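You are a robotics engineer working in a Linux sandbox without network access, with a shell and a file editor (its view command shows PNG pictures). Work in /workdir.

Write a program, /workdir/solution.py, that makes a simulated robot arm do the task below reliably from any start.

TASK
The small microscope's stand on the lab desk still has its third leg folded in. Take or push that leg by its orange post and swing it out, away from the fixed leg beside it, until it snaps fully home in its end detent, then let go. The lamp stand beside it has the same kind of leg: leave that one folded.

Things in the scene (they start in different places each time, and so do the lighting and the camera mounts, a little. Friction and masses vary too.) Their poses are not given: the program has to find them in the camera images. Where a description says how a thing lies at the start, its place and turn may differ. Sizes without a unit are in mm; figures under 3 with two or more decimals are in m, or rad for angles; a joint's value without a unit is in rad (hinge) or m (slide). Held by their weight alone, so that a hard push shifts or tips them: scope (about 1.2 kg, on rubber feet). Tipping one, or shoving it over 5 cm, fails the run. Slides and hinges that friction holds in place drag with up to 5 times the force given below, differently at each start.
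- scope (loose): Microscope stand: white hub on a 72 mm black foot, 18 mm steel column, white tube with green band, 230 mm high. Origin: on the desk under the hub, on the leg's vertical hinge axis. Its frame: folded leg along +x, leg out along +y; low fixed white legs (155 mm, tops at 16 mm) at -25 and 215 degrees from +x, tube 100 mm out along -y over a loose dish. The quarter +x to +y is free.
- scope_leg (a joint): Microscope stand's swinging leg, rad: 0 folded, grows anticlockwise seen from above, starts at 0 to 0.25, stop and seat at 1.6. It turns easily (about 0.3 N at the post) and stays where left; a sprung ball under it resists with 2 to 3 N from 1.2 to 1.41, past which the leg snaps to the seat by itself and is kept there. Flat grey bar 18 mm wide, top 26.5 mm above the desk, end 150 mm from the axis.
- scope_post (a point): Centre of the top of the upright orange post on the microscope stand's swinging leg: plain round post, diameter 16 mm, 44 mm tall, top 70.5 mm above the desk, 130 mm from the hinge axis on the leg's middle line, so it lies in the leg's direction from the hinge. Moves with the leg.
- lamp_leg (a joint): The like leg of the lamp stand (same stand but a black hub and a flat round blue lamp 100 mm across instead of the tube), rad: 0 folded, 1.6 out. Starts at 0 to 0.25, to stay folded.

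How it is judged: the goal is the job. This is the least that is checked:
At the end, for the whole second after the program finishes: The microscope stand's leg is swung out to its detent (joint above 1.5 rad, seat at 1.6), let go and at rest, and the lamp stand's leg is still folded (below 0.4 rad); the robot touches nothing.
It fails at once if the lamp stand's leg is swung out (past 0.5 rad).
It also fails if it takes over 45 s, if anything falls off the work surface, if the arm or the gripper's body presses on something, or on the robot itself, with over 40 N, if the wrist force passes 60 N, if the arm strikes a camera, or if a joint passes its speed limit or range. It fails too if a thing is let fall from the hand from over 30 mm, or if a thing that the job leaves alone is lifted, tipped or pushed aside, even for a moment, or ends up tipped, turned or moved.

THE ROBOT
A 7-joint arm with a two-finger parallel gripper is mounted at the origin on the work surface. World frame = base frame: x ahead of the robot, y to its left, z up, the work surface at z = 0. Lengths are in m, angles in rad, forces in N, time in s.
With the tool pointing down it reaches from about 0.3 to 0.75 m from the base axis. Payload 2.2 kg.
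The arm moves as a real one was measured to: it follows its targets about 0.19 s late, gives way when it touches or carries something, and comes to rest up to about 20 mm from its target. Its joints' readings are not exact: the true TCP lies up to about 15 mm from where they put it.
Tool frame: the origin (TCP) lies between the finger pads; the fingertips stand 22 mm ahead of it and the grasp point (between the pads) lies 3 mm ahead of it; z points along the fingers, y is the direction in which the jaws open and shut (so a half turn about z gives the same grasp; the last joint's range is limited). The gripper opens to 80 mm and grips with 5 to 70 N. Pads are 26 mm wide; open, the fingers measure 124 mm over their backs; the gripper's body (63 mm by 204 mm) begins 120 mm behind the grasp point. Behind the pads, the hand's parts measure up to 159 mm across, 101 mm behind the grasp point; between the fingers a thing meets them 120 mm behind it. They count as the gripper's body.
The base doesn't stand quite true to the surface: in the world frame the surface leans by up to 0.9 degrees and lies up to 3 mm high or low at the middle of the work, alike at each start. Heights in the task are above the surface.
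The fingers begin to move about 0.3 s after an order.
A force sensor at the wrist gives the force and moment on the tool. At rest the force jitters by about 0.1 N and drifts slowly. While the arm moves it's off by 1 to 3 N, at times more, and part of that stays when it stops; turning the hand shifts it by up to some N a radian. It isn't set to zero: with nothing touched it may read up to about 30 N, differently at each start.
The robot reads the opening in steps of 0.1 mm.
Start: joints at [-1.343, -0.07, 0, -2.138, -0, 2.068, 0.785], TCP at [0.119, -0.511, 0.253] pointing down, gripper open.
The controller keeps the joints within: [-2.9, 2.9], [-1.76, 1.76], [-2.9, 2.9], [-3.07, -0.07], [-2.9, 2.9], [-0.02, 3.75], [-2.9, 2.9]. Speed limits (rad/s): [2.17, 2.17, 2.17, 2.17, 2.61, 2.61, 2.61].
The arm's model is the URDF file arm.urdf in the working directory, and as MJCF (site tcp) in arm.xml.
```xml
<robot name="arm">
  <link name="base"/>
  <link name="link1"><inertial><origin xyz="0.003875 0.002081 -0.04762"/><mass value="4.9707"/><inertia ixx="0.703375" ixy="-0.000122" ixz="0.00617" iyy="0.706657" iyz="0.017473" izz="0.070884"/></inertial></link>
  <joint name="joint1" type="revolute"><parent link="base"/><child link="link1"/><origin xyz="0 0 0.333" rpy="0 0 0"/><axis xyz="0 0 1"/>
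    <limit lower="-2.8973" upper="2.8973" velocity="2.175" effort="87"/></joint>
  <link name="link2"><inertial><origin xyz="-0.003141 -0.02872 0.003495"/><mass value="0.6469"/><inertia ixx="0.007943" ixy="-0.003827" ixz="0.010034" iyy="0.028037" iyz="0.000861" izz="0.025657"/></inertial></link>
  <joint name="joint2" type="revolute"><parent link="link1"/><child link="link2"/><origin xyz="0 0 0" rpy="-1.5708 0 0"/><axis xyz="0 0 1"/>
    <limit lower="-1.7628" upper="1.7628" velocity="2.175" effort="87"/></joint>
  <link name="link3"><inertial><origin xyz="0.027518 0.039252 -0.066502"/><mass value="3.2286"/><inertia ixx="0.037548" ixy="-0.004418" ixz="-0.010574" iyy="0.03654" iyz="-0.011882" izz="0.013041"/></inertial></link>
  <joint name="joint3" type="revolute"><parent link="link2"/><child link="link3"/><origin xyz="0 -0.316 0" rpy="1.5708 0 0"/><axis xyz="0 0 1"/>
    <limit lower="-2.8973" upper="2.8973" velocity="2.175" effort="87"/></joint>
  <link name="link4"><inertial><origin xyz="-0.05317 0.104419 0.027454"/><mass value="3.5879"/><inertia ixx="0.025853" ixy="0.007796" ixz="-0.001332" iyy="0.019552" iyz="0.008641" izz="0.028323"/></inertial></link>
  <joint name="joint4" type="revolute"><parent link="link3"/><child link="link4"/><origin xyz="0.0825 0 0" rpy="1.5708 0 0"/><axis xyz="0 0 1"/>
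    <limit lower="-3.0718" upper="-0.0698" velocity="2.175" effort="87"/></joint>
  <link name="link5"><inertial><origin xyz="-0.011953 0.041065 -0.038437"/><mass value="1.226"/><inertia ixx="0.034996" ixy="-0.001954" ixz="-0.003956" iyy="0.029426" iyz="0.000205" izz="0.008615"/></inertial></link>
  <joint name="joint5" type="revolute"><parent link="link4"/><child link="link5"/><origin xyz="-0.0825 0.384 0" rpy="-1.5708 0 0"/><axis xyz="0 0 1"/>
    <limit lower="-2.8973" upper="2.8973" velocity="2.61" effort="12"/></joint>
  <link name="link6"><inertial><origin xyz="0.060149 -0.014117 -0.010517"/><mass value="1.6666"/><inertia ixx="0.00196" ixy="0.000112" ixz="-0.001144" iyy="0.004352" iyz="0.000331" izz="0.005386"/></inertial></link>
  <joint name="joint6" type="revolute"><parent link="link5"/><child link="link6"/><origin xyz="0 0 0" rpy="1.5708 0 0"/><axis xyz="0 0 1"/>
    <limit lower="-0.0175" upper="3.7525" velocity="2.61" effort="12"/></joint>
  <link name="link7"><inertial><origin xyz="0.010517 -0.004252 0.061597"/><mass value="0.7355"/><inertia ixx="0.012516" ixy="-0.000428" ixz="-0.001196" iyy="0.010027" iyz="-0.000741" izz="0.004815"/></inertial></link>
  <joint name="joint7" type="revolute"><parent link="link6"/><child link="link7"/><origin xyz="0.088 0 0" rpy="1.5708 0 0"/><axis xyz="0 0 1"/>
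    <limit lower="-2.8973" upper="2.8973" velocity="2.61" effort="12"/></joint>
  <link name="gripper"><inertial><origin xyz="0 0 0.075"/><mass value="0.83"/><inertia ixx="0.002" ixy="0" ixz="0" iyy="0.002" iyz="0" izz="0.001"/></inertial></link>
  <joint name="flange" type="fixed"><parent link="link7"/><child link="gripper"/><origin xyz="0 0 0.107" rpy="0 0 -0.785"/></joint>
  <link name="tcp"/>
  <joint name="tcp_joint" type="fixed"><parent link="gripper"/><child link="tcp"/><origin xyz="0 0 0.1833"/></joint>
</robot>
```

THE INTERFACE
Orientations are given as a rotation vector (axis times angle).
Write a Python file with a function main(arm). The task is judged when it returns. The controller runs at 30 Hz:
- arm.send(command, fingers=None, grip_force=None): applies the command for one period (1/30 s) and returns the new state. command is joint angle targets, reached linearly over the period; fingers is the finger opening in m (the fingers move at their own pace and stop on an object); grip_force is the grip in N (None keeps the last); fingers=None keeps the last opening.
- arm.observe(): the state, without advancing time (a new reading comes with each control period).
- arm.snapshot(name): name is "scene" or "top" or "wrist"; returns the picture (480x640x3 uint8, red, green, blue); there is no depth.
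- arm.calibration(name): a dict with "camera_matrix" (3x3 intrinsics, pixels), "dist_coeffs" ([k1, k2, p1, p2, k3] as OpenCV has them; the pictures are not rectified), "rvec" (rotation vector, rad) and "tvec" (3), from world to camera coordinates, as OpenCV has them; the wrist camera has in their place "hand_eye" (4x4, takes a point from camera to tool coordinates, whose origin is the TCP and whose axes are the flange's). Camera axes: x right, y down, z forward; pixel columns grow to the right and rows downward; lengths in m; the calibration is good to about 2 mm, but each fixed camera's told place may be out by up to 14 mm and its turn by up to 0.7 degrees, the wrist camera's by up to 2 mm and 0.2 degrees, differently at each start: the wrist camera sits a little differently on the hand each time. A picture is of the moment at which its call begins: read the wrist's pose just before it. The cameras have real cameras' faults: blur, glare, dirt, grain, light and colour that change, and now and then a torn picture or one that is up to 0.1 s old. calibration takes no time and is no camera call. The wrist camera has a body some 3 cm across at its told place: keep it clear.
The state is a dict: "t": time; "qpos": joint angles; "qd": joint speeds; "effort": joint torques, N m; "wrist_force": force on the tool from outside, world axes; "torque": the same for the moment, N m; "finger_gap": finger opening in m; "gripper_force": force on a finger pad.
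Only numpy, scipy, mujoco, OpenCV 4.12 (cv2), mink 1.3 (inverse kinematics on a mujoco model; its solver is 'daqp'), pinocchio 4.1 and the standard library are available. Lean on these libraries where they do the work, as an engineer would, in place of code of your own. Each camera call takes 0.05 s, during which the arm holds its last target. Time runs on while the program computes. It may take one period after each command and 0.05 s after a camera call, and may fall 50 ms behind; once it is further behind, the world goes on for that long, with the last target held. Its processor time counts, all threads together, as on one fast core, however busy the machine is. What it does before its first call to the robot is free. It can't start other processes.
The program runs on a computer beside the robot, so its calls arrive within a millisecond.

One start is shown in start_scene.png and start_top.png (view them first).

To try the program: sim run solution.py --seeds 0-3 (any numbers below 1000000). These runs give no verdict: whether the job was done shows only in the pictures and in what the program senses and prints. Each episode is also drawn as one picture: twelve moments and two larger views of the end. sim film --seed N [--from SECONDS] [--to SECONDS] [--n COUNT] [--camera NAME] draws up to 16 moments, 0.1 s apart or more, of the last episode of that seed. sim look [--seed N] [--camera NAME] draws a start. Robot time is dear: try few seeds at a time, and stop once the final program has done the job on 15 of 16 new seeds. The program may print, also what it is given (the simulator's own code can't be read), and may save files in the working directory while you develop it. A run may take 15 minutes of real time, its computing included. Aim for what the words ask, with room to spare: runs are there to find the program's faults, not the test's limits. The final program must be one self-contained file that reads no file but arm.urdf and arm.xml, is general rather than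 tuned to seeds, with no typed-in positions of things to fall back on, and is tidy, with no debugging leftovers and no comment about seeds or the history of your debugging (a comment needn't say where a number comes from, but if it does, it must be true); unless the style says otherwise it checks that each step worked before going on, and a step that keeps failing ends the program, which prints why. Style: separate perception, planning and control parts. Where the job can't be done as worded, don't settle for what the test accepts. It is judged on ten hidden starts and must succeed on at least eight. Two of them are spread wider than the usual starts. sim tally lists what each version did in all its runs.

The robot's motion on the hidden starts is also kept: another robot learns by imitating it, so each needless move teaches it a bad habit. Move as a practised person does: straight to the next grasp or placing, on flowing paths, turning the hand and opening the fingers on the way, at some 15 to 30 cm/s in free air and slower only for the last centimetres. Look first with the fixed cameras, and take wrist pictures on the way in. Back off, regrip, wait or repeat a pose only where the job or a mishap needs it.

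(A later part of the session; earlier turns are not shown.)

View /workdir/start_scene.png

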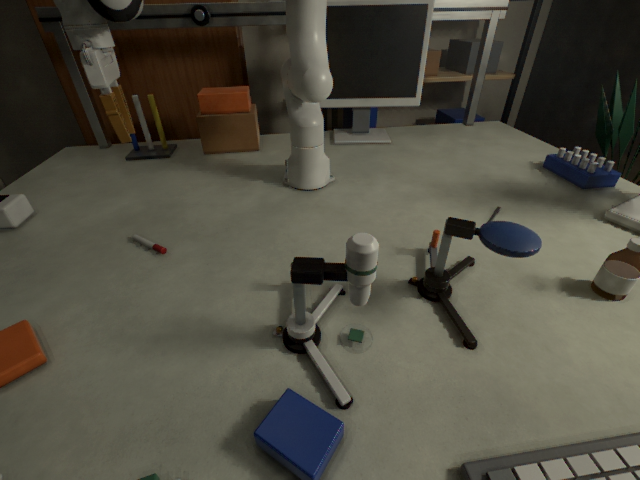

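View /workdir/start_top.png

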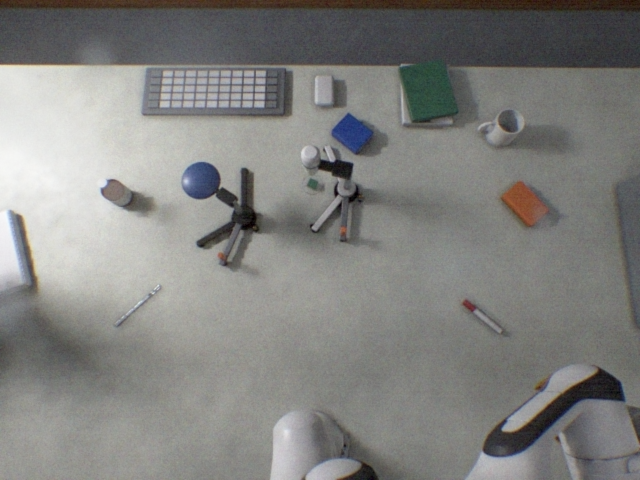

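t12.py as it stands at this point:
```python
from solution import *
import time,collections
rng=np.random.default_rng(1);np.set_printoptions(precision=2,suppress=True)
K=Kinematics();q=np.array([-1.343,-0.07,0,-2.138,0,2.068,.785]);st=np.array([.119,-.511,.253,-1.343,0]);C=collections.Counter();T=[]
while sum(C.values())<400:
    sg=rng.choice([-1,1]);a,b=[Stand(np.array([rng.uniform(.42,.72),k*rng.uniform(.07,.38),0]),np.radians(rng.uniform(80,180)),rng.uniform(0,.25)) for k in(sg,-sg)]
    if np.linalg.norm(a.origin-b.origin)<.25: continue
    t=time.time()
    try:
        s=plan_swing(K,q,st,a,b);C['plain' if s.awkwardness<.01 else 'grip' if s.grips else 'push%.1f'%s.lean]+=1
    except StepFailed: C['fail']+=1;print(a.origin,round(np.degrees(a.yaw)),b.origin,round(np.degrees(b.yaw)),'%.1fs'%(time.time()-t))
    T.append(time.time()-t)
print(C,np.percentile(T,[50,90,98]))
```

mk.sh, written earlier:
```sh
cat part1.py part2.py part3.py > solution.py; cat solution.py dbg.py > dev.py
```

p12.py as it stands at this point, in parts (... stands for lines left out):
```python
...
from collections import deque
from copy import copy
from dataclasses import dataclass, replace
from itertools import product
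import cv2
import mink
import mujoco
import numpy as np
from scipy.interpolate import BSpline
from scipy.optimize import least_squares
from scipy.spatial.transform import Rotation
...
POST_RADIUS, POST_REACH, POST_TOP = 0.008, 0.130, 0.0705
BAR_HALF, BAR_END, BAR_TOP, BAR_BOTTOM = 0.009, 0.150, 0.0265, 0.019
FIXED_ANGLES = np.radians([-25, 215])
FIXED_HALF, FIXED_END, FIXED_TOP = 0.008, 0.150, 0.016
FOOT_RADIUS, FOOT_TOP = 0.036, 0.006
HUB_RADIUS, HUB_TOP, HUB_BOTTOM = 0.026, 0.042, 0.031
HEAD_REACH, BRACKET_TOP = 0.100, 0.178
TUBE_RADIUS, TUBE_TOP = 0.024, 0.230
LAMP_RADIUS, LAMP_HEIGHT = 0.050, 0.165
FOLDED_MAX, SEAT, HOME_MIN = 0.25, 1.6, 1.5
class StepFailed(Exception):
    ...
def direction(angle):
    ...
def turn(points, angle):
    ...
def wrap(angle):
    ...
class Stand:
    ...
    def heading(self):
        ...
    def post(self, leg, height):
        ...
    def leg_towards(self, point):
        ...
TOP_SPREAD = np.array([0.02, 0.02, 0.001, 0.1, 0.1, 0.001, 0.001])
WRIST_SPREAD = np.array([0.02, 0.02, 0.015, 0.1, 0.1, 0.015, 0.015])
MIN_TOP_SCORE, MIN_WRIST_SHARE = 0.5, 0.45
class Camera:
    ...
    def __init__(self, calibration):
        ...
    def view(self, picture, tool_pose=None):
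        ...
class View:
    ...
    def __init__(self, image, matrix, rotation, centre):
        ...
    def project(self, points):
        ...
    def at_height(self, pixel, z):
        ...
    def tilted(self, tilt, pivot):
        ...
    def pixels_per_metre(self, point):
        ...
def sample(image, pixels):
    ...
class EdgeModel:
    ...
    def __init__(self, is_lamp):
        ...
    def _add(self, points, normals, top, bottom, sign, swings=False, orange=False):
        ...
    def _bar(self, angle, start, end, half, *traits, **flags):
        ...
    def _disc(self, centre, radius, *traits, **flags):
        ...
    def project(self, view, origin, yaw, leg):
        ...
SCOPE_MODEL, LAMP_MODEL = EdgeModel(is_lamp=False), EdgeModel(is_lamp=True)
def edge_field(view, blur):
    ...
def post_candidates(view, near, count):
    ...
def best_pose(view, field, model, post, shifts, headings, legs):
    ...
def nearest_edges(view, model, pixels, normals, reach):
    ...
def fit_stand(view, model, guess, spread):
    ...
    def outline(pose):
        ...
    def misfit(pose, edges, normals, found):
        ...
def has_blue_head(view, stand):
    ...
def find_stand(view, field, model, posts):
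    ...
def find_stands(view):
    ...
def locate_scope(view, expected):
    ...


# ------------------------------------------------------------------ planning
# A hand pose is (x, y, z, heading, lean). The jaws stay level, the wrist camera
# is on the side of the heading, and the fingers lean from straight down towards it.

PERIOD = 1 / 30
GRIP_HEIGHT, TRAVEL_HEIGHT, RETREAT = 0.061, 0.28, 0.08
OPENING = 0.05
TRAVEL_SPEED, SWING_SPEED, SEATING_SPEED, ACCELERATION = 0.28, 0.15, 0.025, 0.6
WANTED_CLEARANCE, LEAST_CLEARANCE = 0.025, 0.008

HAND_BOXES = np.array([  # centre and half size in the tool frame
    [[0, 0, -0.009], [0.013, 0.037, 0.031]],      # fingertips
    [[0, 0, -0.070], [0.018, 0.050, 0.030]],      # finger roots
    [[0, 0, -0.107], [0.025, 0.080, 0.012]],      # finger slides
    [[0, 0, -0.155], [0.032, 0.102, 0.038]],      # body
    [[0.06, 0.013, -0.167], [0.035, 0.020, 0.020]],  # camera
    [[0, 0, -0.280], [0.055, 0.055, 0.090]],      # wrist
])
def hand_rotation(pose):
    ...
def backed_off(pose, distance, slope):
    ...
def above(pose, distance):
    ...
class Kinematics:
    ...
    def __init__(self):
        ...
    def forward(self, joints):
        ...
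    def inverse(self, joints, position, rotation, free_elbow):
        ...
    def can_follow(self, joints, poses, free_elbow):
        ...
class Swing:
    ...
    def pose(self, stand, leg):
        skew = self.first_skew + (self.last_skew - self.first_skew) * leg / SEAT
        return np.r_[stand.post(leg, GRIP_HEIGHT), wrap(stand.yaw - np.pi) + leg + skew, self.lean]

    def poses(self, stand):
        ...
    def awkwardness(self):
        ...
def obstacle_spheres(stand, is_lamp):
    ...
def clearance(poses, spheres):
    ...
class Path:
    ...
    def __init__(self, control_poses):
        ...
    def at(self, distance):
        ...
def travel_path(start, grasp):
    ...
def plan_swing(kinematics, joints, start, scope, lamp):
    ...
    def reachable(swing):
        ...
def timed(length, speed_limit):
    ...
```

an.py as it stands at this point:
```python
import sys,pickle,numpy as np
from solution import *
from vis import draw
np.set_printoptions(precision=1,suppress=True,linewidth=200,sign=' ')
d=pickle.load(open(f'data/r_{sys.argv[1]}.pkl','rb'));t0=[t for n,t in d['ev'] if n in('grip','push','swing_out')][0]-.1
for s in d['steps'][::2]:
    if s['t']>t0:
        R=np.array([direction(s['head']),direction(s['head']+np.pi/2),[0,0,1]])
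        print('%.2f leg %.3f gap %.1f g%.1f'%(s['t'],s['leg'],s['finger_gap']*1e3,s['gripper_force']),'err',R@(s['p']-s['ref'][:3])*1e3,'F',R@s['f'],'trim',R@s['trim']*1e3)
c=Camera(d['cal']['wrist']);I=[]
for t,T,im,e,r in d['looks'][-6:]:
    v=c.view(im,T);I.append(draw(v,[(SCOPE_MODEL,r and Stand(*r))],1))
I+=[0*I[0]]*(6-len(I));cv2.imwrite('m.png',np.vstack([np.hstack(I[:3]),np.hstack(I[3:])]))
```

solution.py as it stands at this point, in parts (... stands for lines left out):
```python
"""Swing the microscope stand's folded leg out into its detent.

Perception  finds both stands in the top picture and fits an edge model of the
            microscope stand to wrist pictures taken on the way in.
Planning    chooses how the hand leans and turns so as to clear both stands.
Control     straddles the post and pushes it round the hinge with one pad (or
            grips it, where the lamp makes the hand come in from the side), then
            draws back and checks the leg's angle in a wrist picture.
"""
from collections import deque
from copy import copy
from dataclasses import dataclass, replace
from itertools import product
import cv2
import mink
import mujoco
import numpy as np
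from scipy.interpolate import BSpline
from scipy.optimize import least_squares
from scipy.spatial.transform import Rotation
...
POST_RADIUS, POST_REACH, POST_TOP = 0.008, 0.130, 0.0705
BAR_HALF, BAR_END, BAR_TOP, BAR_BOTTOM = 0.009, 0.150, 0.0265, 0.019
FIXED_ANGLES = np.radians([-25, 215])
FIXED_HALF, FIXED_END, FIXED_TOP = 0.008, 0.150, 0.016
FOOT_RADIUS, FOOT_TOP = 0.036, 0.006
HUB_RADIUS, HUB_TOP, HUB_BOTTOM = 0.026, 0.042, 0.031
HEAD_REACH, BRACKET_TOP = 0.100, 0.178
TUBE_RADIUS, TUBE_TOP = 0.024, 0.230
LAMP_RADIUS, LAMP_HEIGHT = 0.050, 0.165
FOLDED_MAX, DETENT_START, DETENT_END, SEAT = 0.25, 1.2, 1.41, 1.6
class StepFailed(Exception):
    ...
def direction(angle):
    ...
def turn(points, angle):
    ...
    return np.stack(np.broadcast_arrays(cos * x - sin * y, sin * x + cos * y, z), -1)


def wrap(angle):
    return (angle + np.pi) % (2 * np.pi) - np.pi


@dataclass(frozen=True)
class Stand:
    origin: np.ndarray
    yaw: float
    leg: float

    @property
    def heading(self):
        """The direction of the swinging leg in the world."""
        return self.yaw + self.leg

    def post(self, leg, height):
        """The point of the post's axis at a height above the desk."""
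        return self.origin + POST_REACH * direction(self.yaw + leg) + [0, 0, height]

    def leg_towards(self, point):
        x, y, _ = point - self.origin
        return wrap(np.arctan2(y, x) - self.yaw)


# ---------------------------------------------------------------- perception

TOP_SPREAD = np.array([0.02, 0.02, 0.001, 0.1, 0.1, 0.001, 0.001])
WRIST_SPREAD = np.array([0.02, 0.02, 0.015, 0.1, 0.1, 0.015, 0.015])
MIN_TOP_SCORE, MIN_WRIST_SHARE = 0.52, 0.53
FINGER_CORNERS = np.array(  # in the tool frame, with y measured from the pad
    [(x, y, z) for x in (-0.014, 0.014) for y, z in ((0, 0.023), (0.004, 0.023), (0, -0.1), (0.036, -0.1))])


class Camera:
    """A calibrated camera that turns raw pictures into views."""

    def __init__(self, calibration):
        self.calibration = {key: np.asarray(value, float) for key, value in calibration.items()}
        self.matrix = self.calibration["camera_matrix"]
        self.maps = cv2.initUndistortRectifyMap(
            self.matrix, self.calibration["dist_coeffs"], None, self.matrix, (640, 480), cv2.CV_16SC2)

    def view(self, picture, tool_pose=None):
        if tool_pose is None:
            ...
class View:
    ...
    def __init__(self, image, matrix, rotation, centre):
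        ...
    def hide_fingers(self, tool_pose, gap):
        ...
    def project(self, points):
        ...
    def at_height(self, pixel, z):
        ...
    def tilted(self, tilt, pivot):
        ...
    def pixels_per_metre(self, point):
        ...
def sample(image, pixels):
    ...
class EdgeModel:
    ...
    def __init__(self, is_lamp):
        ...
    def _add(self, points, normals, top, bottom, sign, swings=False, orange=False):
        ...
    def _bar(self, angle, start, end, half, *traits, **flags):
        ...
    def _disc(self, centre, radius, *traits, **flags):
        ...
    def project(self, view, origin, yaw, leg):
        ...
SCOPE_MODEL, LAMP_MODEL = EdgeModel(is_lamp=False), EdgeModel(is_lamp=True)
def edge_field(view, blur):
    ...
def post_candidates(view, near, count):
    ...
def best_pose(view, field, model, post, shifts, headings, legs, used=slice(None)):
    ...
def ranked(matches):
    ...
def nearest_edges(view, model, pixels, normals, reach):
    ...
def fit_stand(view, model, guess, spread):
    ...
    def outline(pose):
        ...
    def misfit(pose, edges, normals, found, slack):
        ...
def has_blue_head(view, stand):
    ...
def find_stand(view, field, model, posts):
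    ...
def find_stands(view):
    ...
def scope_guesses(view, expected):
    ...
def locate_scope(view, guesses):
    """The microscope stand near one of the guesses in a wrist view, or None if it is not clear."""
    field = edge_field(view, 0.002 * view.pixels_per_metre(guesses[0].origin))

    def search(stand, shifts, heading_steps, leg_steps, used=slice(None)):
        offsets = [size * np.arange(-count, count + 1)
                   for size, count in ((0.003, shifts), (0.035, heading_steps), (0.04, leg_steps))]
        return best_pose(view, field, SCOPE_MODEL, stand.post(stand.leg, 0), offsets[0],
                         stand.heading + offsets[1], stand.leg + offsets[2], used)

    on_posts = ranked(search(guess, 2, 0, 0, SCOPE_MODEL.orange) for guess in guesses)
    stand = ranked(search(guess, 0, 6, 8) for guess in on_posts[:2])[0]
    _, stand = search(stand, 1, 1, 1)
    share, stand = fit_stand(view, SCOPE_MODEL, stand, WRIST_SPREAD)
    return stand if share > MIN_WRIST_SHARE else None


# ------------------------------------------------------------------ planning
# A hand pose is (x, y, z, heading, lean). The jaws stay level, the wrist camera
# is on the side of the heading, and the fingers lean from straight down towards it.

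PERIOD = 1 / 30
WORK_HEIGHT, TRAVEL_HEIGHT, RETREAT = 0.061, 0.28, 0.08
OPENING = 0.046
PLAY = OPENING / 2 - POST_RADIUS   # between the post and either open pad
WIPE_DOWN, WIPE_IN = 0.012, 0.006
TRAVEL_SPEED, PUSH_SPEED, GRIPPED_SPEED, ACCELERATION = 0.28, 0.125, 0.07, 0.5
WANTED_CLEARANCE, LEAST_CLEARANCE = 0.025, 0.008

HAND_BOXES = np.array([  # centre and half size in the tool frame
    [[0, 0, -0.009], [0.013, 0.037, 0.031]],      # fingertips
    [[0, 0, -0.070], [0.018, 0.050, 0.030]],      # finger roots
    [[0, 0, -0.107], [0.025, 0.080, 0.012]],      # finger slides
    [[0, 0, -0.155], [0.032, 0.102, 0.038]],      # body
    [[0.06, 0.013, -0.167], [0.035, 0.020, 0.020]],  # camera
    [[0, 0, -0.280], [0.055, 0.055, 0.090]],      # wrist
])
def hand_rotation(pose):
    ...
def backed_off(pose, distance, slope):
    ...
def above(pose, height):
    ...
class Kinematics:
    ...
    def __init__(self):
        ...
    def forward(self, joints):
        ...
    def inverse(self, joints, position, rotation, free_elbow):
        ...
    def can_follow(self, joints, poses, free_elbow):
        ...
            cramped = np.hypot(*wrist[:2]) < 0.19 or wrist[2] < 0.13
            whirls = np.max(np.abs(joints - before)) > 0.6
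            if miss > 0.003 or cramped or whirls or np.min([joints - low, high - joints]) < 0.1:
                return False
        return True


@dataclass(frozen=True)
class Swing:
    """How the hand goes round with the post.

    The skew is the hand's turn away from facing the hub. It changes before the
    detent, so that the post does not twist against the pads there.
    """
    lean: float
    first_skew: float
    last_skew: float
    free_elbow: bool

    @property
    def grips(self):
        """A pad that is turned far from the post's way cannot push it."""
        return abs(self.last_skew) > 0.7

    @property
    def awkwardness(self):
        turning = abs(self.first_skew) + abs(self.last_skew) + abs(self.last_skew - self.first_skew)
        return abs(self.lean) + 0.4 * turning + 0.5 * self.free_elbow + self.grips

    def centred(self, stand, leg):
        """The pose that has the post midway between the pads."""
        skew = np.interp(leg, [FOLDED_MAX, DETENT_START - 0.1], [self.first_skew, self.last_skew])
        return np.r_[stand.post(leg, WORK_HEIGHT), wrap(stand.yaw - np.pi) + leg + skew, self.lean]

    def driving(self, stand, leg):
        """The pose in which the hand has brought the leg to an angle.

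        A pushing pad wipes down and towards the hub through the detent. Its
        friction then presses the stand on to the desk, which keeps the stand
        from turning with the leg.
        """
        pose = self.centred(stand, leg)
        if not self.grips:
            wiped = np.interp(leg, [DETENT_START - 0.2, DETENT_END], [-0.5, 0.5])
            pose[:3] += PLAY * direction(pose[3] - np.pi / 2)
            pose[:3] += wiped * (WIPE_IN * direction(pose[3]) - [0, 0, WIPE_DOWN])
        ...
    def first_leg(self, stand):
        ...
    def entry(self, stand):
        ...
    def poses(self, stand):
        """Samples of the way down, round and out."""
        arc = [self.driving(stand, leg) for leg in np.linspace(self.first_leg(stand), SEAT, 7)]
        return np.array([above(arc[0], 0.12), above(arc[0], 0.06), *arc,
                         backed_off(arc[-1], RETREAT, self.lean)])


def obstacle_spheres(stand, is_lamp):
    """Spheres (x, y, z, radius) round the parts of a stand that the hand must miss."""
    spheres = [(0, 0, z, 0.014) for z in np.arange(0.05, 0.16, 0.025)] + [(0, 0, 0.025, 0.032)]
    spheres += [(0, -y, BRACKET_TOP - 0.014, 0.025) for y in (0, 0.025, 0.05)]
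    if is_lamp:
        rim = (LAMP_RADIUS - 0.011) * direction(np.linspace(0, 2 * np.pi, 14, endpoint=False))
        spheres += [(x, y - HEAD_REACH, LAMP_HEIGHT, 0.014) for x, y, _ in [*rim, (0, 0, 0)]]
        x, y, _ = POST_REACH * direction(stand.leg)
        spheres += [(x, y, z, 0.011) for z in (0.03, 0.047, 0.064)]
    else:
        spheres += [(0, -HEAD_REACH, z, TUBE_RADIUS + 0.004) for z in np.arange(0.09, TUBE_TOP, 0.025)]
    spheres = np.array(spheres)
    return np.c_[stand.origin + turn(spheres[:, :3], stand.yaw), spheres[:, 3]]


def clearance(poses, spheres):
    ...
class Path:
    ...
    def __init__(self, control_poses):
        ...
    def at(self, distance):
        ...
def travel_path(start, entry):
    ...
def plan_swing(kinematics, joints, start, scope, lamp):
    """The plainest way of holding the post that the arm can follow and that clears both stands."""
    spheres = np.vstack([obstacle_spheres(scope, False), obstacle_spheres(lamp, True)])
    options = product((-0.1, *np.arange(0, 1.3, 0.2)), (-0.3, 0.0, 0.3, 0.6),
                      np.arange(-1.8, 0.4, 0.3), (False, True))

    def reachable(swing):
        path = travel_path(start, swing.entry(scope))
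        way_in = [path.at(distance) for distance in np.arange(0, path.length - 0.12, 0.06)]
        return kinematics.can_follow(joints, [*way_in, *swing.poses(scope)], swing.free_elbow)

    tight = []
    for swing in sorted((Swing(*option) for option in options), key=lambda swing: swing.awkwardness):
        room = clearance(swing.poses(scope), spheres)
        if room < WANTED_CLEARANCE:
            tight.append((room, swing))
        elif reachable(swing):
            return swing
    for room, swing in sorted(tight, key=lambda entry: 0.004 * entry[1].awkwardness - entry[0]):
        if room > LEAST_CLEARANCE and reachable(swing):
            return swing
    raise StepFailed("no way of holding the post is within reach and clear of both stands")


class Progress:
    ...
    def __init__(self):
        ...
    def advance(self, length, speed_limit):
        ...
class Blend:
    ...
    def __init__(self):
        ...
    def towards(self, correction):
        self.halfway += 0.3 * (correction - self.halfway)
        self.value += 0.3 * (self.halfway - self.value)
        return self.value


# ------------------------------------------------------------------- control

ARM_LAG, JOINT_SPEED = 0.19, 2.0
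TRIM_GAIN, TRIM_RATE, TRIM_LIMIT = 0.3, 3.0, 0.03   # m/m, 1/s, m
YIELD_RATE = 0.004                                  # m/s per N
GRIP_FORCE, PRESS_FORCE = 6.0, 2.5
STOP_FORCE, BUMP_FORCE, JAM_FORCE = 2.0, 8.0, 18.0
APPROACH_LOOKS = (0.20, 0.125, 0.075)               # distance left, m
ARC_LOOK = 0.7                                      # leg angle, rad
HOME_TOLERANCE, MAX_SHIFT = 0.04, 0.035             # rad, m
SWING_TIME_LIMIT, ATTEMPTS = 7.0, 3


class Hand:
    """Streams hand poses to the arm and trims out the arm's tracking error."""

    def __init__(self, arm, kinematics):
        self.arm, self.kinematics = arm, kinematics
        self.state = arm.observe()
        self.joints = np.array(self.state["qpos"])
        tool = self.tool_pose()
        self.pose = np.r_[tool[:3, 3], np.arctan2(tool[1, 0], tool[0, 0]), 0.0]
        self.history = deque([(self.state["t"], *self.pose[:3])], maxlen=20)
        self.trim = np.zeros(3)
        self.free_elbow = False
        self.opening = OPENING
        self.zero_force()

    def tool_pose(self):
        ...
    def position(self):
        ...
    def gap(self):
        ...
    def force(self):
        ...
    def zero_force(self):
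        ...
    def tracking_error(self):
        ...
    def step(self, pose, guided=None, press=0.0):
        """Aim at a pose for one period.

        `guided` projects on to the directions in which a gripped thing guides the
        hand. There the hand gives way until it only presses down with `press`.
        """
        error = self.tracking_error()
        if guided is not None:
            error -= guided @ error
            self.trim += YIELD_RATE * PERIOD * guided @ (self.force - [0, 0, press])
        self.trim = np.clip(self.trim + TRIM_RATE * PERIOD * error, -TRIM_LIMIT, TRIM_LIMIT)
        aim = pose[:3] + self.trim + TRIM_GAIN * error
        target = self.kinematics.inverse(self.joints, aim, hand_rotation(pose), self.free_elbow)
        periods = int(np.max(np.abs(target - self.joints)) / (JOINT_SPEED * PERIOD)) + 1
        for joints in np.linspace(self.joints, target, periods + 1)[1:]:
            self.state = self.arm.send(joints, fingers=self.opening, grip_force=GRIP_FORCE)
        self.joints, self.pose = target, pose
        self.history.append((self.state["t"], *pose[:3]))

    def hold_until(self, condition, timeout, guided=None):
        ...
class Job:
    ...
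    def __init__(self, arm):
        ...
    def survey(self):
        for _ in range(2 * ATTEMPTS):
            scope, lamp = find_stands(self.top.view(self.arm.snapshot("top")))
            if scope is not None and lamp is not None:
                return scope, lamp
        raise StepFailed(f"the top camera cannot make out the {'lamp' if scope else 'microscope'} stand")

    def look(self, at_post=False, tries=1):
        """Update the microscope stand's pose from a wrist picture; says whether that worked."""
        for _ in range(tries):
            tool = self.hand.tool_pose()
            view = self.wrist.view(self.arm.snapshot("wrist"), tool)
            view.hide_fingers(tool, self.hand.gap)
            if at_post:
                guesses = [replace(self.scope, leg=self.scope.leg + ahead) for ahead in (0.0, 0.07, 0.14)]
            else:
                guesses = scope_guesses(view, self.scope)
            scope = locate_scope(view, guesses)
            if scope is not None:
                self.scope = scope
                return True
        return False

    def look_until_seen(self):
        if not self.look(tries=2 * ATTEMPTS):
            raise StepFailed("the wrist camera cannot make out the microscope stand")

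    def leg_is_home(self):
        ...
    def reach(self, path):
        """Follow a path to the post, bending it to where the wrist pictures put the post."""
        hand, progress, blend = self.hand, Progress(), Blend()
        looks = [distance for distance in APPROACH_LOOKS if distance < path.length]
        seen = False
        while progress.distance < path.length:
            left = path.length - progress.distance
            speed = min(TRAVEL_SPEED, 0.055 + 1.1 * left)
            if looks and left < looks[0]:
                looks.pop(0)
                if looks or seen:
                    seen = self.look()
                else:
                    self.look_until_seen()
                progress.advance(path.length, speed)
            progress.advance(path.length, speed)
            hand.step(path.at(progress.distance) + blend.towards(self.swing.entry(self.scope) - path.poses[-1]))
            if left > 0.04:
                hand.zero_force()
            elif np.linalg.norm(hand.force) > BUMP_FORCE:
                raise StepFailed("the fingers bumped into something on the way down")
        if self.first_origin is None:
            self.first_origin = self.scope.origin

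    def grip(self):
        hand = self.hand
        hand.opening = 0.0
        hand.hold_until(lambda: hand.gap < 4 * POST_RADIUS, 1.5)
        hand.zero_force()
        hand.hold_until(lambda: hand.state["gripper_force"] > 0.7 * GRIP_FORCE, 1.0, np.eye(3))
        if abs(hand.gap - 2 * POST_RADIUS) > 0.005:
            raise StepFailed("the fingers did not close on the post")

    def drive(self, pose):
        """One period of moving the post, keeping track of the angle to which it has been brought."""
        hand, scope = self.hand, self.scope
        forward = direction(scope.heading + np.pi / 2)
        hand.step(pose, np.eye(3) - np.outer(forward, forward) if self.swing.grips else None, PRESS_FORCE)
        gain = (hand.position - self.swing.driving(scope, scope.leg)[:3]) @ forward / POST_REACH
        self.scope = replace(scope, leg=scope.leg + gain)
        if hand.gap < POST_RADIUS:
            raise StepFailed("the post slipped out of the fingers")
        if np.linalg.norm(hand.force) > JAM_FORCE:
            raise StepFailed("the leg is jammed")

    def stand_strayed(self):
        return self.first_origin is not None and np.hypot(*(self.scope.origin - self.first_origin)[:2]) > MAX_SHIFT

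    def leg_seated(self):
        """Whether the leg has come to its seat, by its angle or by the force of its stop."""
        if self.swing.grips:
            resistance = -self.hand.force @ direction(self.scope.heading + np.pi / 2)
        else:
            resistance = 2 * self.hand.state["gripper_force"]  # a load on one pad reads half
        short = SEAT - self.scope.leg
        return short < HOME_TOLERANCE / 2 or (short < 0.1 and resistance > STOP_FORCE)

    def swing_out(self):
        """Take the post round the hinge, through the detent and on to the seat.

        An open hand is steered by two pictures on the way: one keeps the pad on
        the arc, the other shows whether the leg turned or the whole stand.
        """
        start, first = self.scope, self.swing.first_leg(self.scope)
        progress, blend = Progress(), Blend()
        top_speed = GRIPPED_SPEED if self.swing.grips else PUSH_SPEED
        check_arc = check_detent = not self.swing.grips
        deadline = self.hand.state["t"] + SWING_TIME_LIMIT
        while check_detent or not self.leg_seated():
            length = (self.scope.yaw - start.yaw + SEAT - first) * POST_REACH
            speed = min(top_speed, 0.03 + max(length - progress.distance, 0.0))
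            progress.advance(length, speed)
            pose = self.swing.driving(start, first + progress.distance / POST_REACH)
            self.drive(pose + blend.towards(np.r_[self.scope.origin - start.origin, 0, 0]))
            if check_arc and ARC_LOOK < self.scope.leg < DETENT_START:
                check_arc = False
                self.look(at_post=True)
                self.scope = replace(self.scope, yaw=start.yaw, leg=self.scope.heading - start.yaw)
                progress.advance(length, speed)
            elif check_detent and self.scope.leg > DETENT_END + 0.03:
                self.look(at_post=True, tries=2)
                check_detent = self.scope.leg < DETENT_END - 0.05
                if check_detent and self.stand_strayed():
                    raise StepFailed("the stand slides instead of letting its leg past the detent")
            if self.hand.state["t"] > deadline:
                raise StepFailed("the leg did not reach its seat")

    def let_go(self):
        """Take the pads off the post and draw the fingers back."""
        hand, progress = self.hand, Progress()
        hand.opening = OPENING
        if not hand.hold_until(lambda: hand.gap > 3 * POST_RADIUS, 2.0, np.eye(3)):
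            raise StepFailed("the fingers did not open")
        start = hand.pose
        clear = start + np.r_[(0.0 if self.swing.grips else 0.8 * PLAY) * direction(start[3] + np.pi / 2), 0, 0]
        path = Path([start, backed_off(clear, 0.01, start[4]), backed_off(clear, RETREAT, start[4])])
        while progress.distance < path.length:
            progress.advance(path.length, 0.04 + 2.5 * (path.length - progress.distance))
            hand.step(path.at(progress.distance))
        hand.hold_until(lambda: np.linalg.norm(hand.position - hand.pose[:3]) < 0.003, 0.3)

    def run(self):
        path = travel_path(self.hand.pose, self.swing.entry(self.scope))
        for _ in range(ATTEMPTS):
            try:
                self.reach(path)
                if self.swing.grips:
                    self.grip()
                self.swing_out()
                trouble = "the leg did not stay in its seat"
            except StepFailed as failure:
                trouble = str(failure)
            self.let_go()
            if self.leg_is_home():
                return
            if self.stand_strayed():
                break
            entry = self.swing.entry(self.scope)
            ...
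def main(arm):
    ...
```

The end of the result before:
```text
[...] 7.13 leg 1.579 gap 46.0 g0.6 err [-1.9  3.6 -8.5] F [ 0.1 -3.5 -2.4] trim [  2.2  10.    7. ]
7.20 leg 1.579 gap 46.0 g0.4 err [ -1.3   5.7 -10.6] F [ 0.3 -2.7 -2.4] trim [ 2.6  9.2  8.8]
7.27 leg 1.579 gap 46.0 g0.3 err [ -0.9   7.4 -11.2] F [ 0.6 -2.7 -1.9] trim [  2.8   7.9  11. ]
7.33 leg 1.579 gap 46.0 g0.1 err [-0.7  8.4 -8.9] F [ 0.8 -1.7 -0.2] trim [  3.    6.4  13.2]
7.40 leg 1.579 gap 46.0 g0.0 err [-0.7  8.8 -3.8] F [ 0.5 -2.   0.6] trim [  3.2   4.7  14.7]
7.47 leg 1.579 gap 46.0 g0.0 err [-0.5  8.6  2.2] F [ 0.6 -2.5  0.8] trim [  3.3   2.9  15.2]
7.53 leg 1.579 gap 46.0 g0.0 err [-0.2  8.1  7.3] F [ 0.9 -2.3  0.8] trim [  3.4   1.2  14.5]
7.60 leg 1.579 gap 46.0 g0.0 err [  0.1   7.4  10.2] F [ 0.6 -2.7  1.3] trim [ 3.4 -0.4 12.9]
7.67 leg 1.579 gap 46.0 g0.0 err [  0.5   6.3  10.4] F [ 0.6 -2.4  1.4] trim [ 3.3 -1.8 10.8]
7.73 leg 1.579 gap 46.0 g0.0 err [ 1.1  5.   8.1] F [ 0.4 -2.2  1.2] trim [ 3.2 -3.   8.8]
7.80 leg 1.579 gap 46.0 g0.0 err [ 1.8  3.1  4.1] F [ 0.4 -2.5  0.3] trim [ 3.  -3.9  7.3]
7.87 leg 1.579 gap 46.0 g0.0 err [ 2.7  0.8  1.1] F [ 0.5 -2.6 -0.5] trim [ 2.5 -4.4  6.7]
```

```bash
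cd /workdir; cat solution.py > exp.py; cat >> exp.py <<'E'

def main(arm):
    global GRIP_FORCE
    np.set_printoptions(precision=2,suppress=True)
    j=Job(arm);h=j.hand;j.reach(travel_path(h.pose,j.swing.entry(j.scope)));j.swing_out()
    a=h.pose;b=j.swing.centred(j.scope,1.6);b[2]-=.004;b[3]-=.4
    for s in np.linspace(0,1,20): h.step(a+(b-a)*s)
    h.hold_until(lambda:False,.3);M0=np.array(h.state['torque']);j.grip()
    r=direction(j.scope.yaw+1.6);t=direction(j.scope.yaw+1.6+np.pi/2);R=np.array([r,t,[0,0,1]]);F0=h.force_offset.copy();G=np.eye(3)-np.outer(t,t)
    for g,fz,fr in [(5,0,0),(5,2,0),(5,4,0),(5,6,0),(5,8,0),(5,4,2),(5,4,-2),(25,0,0),(25,3,0),(25,6,0),(45,3,0),(45,9,0)]:
        if h.state['t']>40.5: break
        GRIP_FORCE=g;h.force_offset=F0+fr*r
        for _ in range(33): h.step(h.pose,np.eye(3),fz)
        p0=h.position;L=[];pose=h.pose.copy();e=(p0-pose[:3]);pose[:3]+=e;h.trim-=e;h.pose=pose;h.history.clear()
        for i in range(50):
            h.step(h.pose+np.r_[t*.006/30,(.2/30 if g>6 else 0),0],G,fz)
            F=R@(h.state['wrist_force']-F0);M=R@(h.state['torque']-M0);L.append(np.r_[F,M,-F[1]-M[2]/.13])
            if (h.position-p0)@t>.004: break
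        print(g,fz,fr,'F,M,eqF',np.mean(L[-6:],0),i,'%.1f'%((h.position-p0)@t*1e3),'z%.1f'%(h.position[2]*1e3))
    j.let_go();j.look();print(j.scope)
E
sim run exp.py --seeds 1
```

```text
seed 1: ran (39.57 s, 0.28 s of it while the program computed)
  peaks (forces smoothed over 0.04 s; joint_speed as a share of its limit): {'wrist_N': 9.52, 'joint_speed': 0.47}
  printed:
    5 0 0 F,M,eqF [ 0.18 -2.67  0.43 -0.75 -0.05  0.02  2.55] 39 4.4 z61.7
    5 2 0 F,M,eqF [ 0.14 -3.27  2.13 -0.91 -0.01  0.05  2.91] 39 4.4 z61.5
    5 4 0 F,M,eqF [ 0.18 -3.79  3.79 -1.09 -0.03  0.07  3.22] 41 4.6 z61.3
    5 6 0 F,M,eqF [ 0.31 -4.1   5.97 -1.22 -0.09  0.08  3.49] 41 4.2 z60.9
    5 8 0 F,M,eqF [ 0.23 -3.85  8.56 -1.19  0.02  0.07  3.31] 38 4.3 z58.2
    5 4 2 F,M,eqF [ 1.22 -3.43  2.94 -0.98 -0.35  0.08  2.78] 44 4.3 z61.0
    5 4 -2 F,M,eqF [-1.79 -3.36  2.79 -0.95  0.54  0.04  3.03] 42 4.1 z60.9
    25 0 0 F,M,eqF [ 0.22 -1.7  -1.47 -0.04 -0.21 -0.22  3.37] 38 4.6 z61.4
    25 3 0 F,M,eqF [ 0.24 -2.41  3.4  -0.15 -0.1  -0.26  4.4 ] 30 4.2 z60.9
    25 6 0 F,M,eqF [ 0.72 -3.5   6.47 -0.43  0.06 -0.25  5.42] 35 4.3 z59.6
    45 3 0 F,M,eqF [ 0.31 -2.81  2.48  0.14  0.28 -0.41  5.98] 40 4.2 z60.9
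    45 9 0 F,M,eqF [ 0.26 -2.36  9.24  0.08  0.57 -0.41  5.55] 30 4.0 z58.8
    Stand(origin=array([ 0.58, -0.17,  0.  ]), yaw=np.float64(2.4474854839907993), leg=np.float64(1.5876372360334392))
seed 1 drawn, picture: /workdir/pics/film_32_1.png
1 run
```

View /workdir/pics/film_32_1.png

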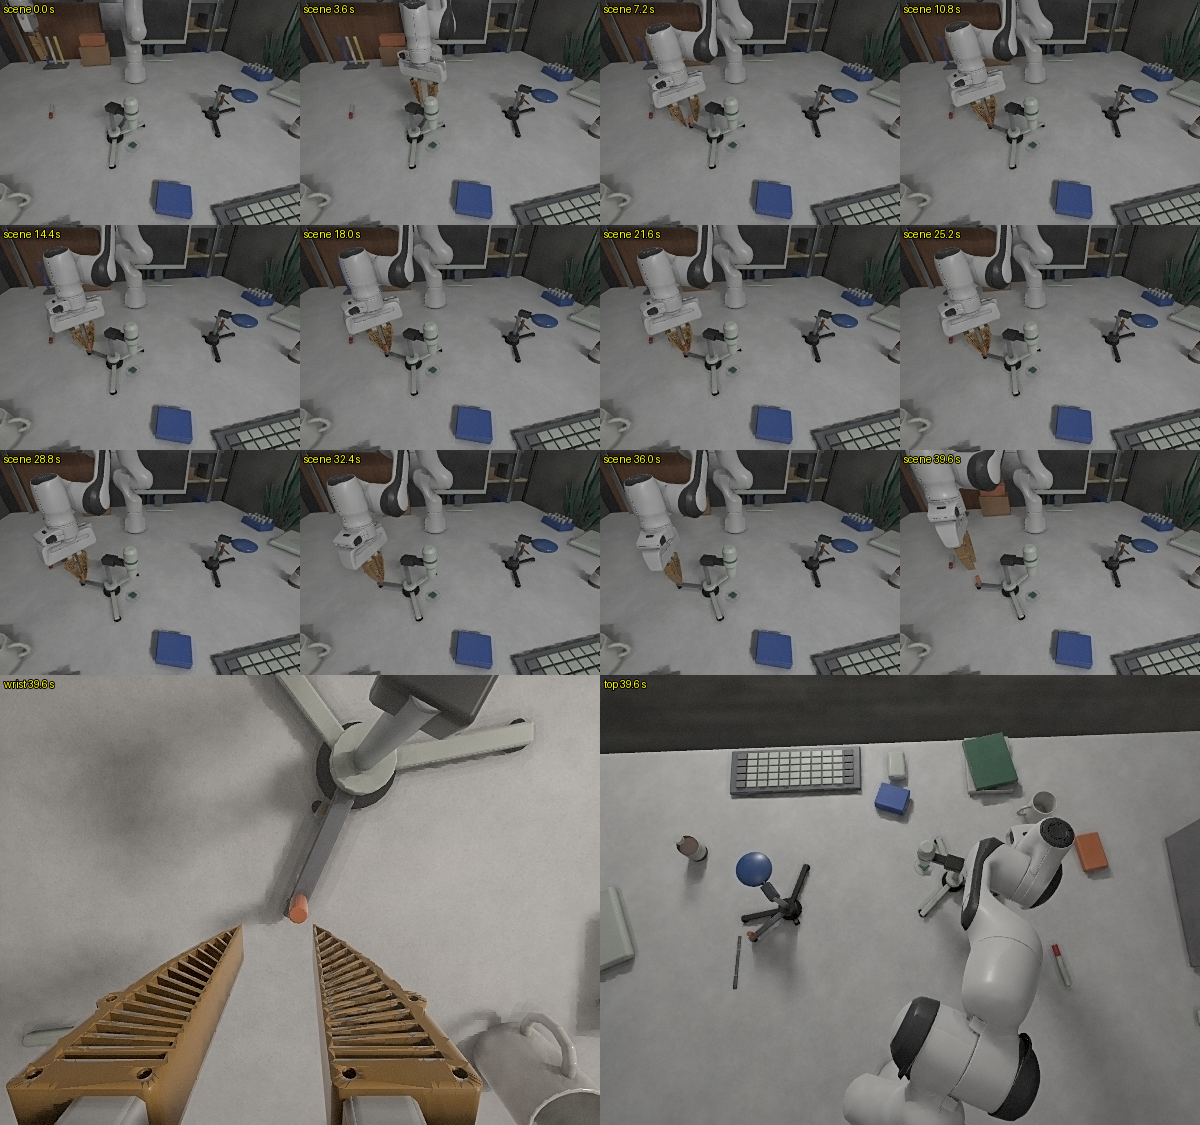

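```bash
cd /workdir; cp solution.py old_push.py; python3 - <<'E'
s=open('part1.py').read()
a=s.index("Control     straddles");b=s.index('"""\nfrom')
s=s[:a]+'''Control     grips the post and leads it round the hinge, giving way to forces
            across the arc, then lets go and checks the leg in a wrist picture.

The detent resists about as much as the stand's feet hold, so a plain push can
turn the whole stand. The hand therefore presses the post down and twists it
forwards through the detent, which leaves the feet far less to hold.
'''+s[b:]
s=s.replace("which leaves the feet far less to hold","which gives the feet more hold and less shove").replace("search(guess, 0, 6, 8)","search(guess, 0, 6, 10)")
open('part1.py','w').write(s)

s=open('part2.py').read()
s=s.replace("WORK_HEIGHT","GRIP_HEIGHT")
a=s.index("OPENING = 0.046");b=s.index("WANTED_CLEARANCE, LEAST")
s=s[:a]+'''TRAVEL_SPEED, SWING_SPEED, ACCELERATION = 0.28, 0.09, 0.5
TWIST, TWIST_START, TWIST_END = 0.3, DETENT_START - 0.1, DETENT_END + 0.04
'''+s[b:]
a=s.index("@dataclass(frozen=True)\nclass Swing");b=s.index("def obstacle_spheres")
s=s[:a]+'''@dataclass(frozen=True)
class Swing:
    """How the hand goes round with the post.

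    The skew is the hand's turn away from facing the hub. The round post slips
    between the pads as the skew changes, and the skew grows through the detent
    so that the pads' friction turns the leg on.
    """
    lean: float = 0.0
    first_skew: float = 0.45
    last_skew: float = 0.15
    free_elbow: bool = False

    @property
    def awkwardness(self):
        first, last = self.first_skew - Swing.first_skew, self.last_skew - Swing.last_skew
        return abs(self.lean) + 0.4 * (abs(first) + abs(last) + abs(last - first)) + 0.5 * self.free_elbow

    def pose(self, stand, leg):
        skew = np.interp(leg, [0.0, TWIST_START, TWIST_END],
                         [self.first_skew, self.last_skew - TWIST, self.last_skew])
        return np.r_[stand.post(leg, GRIP_HEIGHT), wrap(stand.yaw - np.pi) + leg + skew, self.lean]

    def grasp(self, stand):
        return self.pose(stand, stand.leg)

    def poses(self, stand):
        """Samples of the way down, round and out."""
        arc = [self.pose(stand, leg) for leg in np.linspace(stand.leg, SEAT, 8)]
        return np.array([above(arc[0], 0.12), above(arc[0], 0.06), *arc,
                         backed_off(arc[-1], RETREAT, self.lean)])


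'''+s[b:]
s=s.replace("entry: 0.004 * entry[1].awkwardness - entry[0]","pair: 0.004 * pair[1].awkwardness - pair[0]").replace("entry","grasp")
s=s.replace("(-0.3, 0.0, 0.3, 0.6)","np.arange(-0.45, 0.8, 0.3)").replace("np.arange(-1.8, 0.4, 0.3)","np.arange(-1.65, 0.5, 0.3)")
open('part2.py','w').write(s)

s=open('part3.py').read()
a=s.index("ARM_LAG, JOINT");b=s.index("class Hand")
s=s[:a]+'''ARM_LAG, JOINT_SPEED = 0.19, 2.0                    # s, rad/s
TRIM_GAIN, TRIM_RATE, TRIM_LIMIT = 0.3, 3.0, 0.035  # m/m, 1/s, m
YIELD_RATE = 0.004                                  # m/s per N
OPENING = 0.046
LIGHT_GRIP, FIRM_GRIPS = 6.0, (25.0, 45.0, 45.0)    # N; one firm grip for each attempt
PRESS_FORCE, STOP_FORCE, BUMP_FORCE, JAM_FORCE = 4.0, 3.0, 8.0, 20.0
APPROACH_LOOKS = (0.20, 0.125, 0.075)               # distance left, m
HOME_TOLERANCE, MAX_SHIFT = 0.04, 0.03              # rad, m
SWING_TIME_LIMIT, PICTURE_TRIES = 6.0, 6


'''+s[b:]
s=s.replace("2 * ATTEMPTS","PICTURE_TRIES").replace("        self.opening = OPENING\n","        self.opening, self.grip_force = OPENING, LIGHT_GRIP\n").replace("grip_force=GRIP_FORCE","grip_force=self.grip_force")
s=s.replace("""            if at_post:
                guesses = [replace(self.scope, leg=self.scope.leg + ahead) for ahead in (0.0, 0.07, 0.14)]
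            else:
                guesses = scope_guesses(view, self.scope)
            scope = locate_scope(view, guesses)""","""            scope = locate_scope(view, [self.scope] if holding else scope_guesses(view, self.scope))""").replace("at_post=False","holding=False").replace("entry","grasp")
s=s.replace("""                raise StepFailed("the fingers bumped into something on the way down")
""","""                raise StepFailed("the fingers bumped into something on the way down")
            if left < 0.015:
                hand.opening = 0.0  # the fingers start late, so they close as the hand arrives
""")
a=s.index("    def grip(self");b=s.index("def main")
s=s[:a]+'''    def grip(self):
        hand = self.hand
        hand.opening = 0.0
        hand.hold_until(lambda: hand.gap < 4 * POST_RADIUS, 1.5)
        hand.zero_force()
        hand.hold_until(lambda: hand.state["gripper_force"] > 0.7 * LIGHT_GRIP, 1.0, np.eye(3))
        if abs(hand.gap - 2 * POST_RADIUS) > 0.005:
            raise StepFailed("the fingers did not close on the post")

    def lead(self, pose):
        """Move the gripped post for one period and follow the leg's angle; gives the force against it."""
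        hand = self.hand
        forward = direction(self.scope.heading + np.pi / 2)
        hand.step(pose, np.eye(3) - np.outer(forward, forward), PRESS_FORCE)
        self.scope = replace(self.scope, leg=self.scope.leg_towards(hand.position))
        if hand.gap < POST_RADIUS:
            raise StepFailed("the post slipped out of the fingers")
        if np.linalg.norm(hand.force) > JAM_FORCE:
            raise StepFailed("the leg is jammed")
        return -hand.force @ forward

    def check_detent(self):
        """See that the leg has turned rather than the stand, and correct the angle still to go."""
        felt = self.scope
        if self.look(holding=True):
            if self.scope.leg < DETENT_START + 0.08:
                raise StepFailed("the stand slides instead of letting its leg past the detent")
            self.scope = Stand(felt.origin, felt.heading - self.scope.leg, self.scope.leg)

    def swing_out(self, firm_grip):
        """Lead the post round the hinge and through the detent, until the leg is at its stop."""
        start, progress = self.scope, Progress()
        check_due = self.swing.lean < 0.5  # at a greater lean the fingers hide the leg
        least_resistance = np.inf
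        for _ in range(round(SWING_TIME_LIMIT / PERIOD)):
            length = (self.scope.yaw + SEAT - start.heading) * POST_REACH
            progress.advance(length, min(SWING_SPEED, 0.03 + max(length - progress.distance, 0.0)))
            resistance = self.lead(self.swing.pose(start, start.leg + progress.distance / POST_REACH))
            self.hand.grip_force = firm_grip if TWIST_START - 0.15 < self.scope.leg < DETENT_END else LIGHT_GRIP
            if self.scope.leg < TWIST_END:
                continue
            if check_due:
                check_due = False
                self.check_detent()
            if self.scope.leg > SEAT - 0.1:
                least_resistance = min(least_resistance, resistance)
            if self.scope.leg > SEAT - HOME_TOLERANCE / 2 or resistance > least_resistance + STOP_FORCE:
                return
        raise StepFailed("the leg did not reach its seat")

    def let_go(self):
        """Open the fingers and draw them back along their length."""
        hand, progress = self.hand, Progress()
        hand.opening, hand.grip_force = OPENING, LIGHT_GRIP
        if not hand.hold_until(lambda: hand.gap > 2.5 * POST_RADIUS, 2.0, np.diag([0.0, 0.0, 1.0])):
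            raise StepFailed("the fingers did not open")
        start = hand.pose
        while progress.distance < RETREAT:
            progress.advance(RETREAT, 0.04 + 2.5 * (RETREAT - progress.distance))
            hand.step(backed_off(start, progress.distance, start[4]))
        hand.hold_until(lambda: np.linalg.norm(hand.position - hand.pose[:3]) < 0.003, 0.3)

    def stand_strayed(self):
        if self.first_origin is None:
            return False
        return np.hypot(*(self.scope.origin - self.first_origin)[:2]) > MAX_SHIFT

    def run(self):
        path = travel_path(self.hand.pose, self.swing.grasp(self.scope))
        for firm_grip in FIRM_GRIPS:
            try:
                self.reach(path)
                self.grip()
                self.swing_out(firm_grip)
                trouble = "the leg did not stay in its seat"
            except StepFailed as failure:
                trouble = str(failure)
            self.let_go()
            if self.leg_is_home():
                return
            print(f"Attempt failed: {trouble}.")
            if self.stand_strayed():
                raise StepFailed("the stand has been shifted too far to try again")
            grasp = self.swing.grasp(self.scope)
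            path = Path([self.hand.pose, above(grasp, RETREAT), above(grasp, RETREAT / 2), grasp])
        raise StepFailed(trouble)


'''+s[b:]
s=s.replace('''        if not hand.hold_until(lambda: hand.gap > 2.5 * POST_RADIUS, 2.0, np.diag([0.0, 0.0, 1.0])):''','''        if not hand.hold_until(lambda: hand.gap > 2.5 * POST_RADIUS, 2.0, self.scope.across_arc):''')
s=s.replace("""        forward = direction(self.scope.heading + np.pi / 2)
        hand.step(pose, np.eye(3) - np.outer(forward, forward), PRESS_FORCE)""","        hand.step(pose, self.scope.across_arc, PRESS_FORCE)").replace("hand.force @ forward","hand.force @ self.scope.along_arc")
open('part3.py','w').write(s)
s=open('part1.py').read()
s=s.replace("    def post(self",'''    @property
    def along_arc(self):
        """The direction in which the post moves as the leg swings out."""
        return direction(self.heading + np.pi / 2)

    @property
    def across_arc(self):
        """The projection on to the directions in which the post cannot move."""
        return np.eye(3) - np.outer(self.along_arc, self.along_arc)

    def post(self''')
open('part1.py','w').write(s)
E
sed -i 's/WORK_HEIGHT/GRIP_HEIGHT/; /print(.pad/d' dbg.py; sed -i "s/,'trim',R@s\['trim'\]\*1e3/,'M',R@s['torque']*10/" an.py; sh mk.sh; cat > names.py <<'E'
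import ast,builtins
t=ast.parse(open('solution.py').read());N=list(ast.walk(t))
D={n.id for n in N if isinstance(n,ast.Name) and isinstance(n.ctx,ast.Store)}|{n.name for n in N if isinstance(n,(ast.FunctionDef,ast.ClassDef,ast.ExceptHandler))}|{n.arg for n in N if isinstance(n,ast.arg)}|{n.asname or n.name for n in N if isinstance(n,ast.alias)}
U={n.id for n in N if isinstance(n,ast.Name) and isinstance(n.ctx,ast.Load)};A={n.attr for n in N if isinstance(n,ast.Attribute)}
print('unused',D-U-A);m=U-D-set(dir(builtins));assert not m,m
E
python3 names.py && python3 t12.py && sim run dev.py --seeds 11 && python3 an.py f0f67
```

```text
unused {'main', '_', '__init__'}
Traceback (most recent call last):
  File "/workdir/t12.py", line 10, in <module>
    s=plan_swing(K,q,st,a,b);C['plain' if s.awkwardness<.01 else 'grip' if s.grips else 'push%.1f'%s.lean]+=1
                                                                           ^^^^^^^
AttributeError: 'Swing' object has no attribute 'grips'
```

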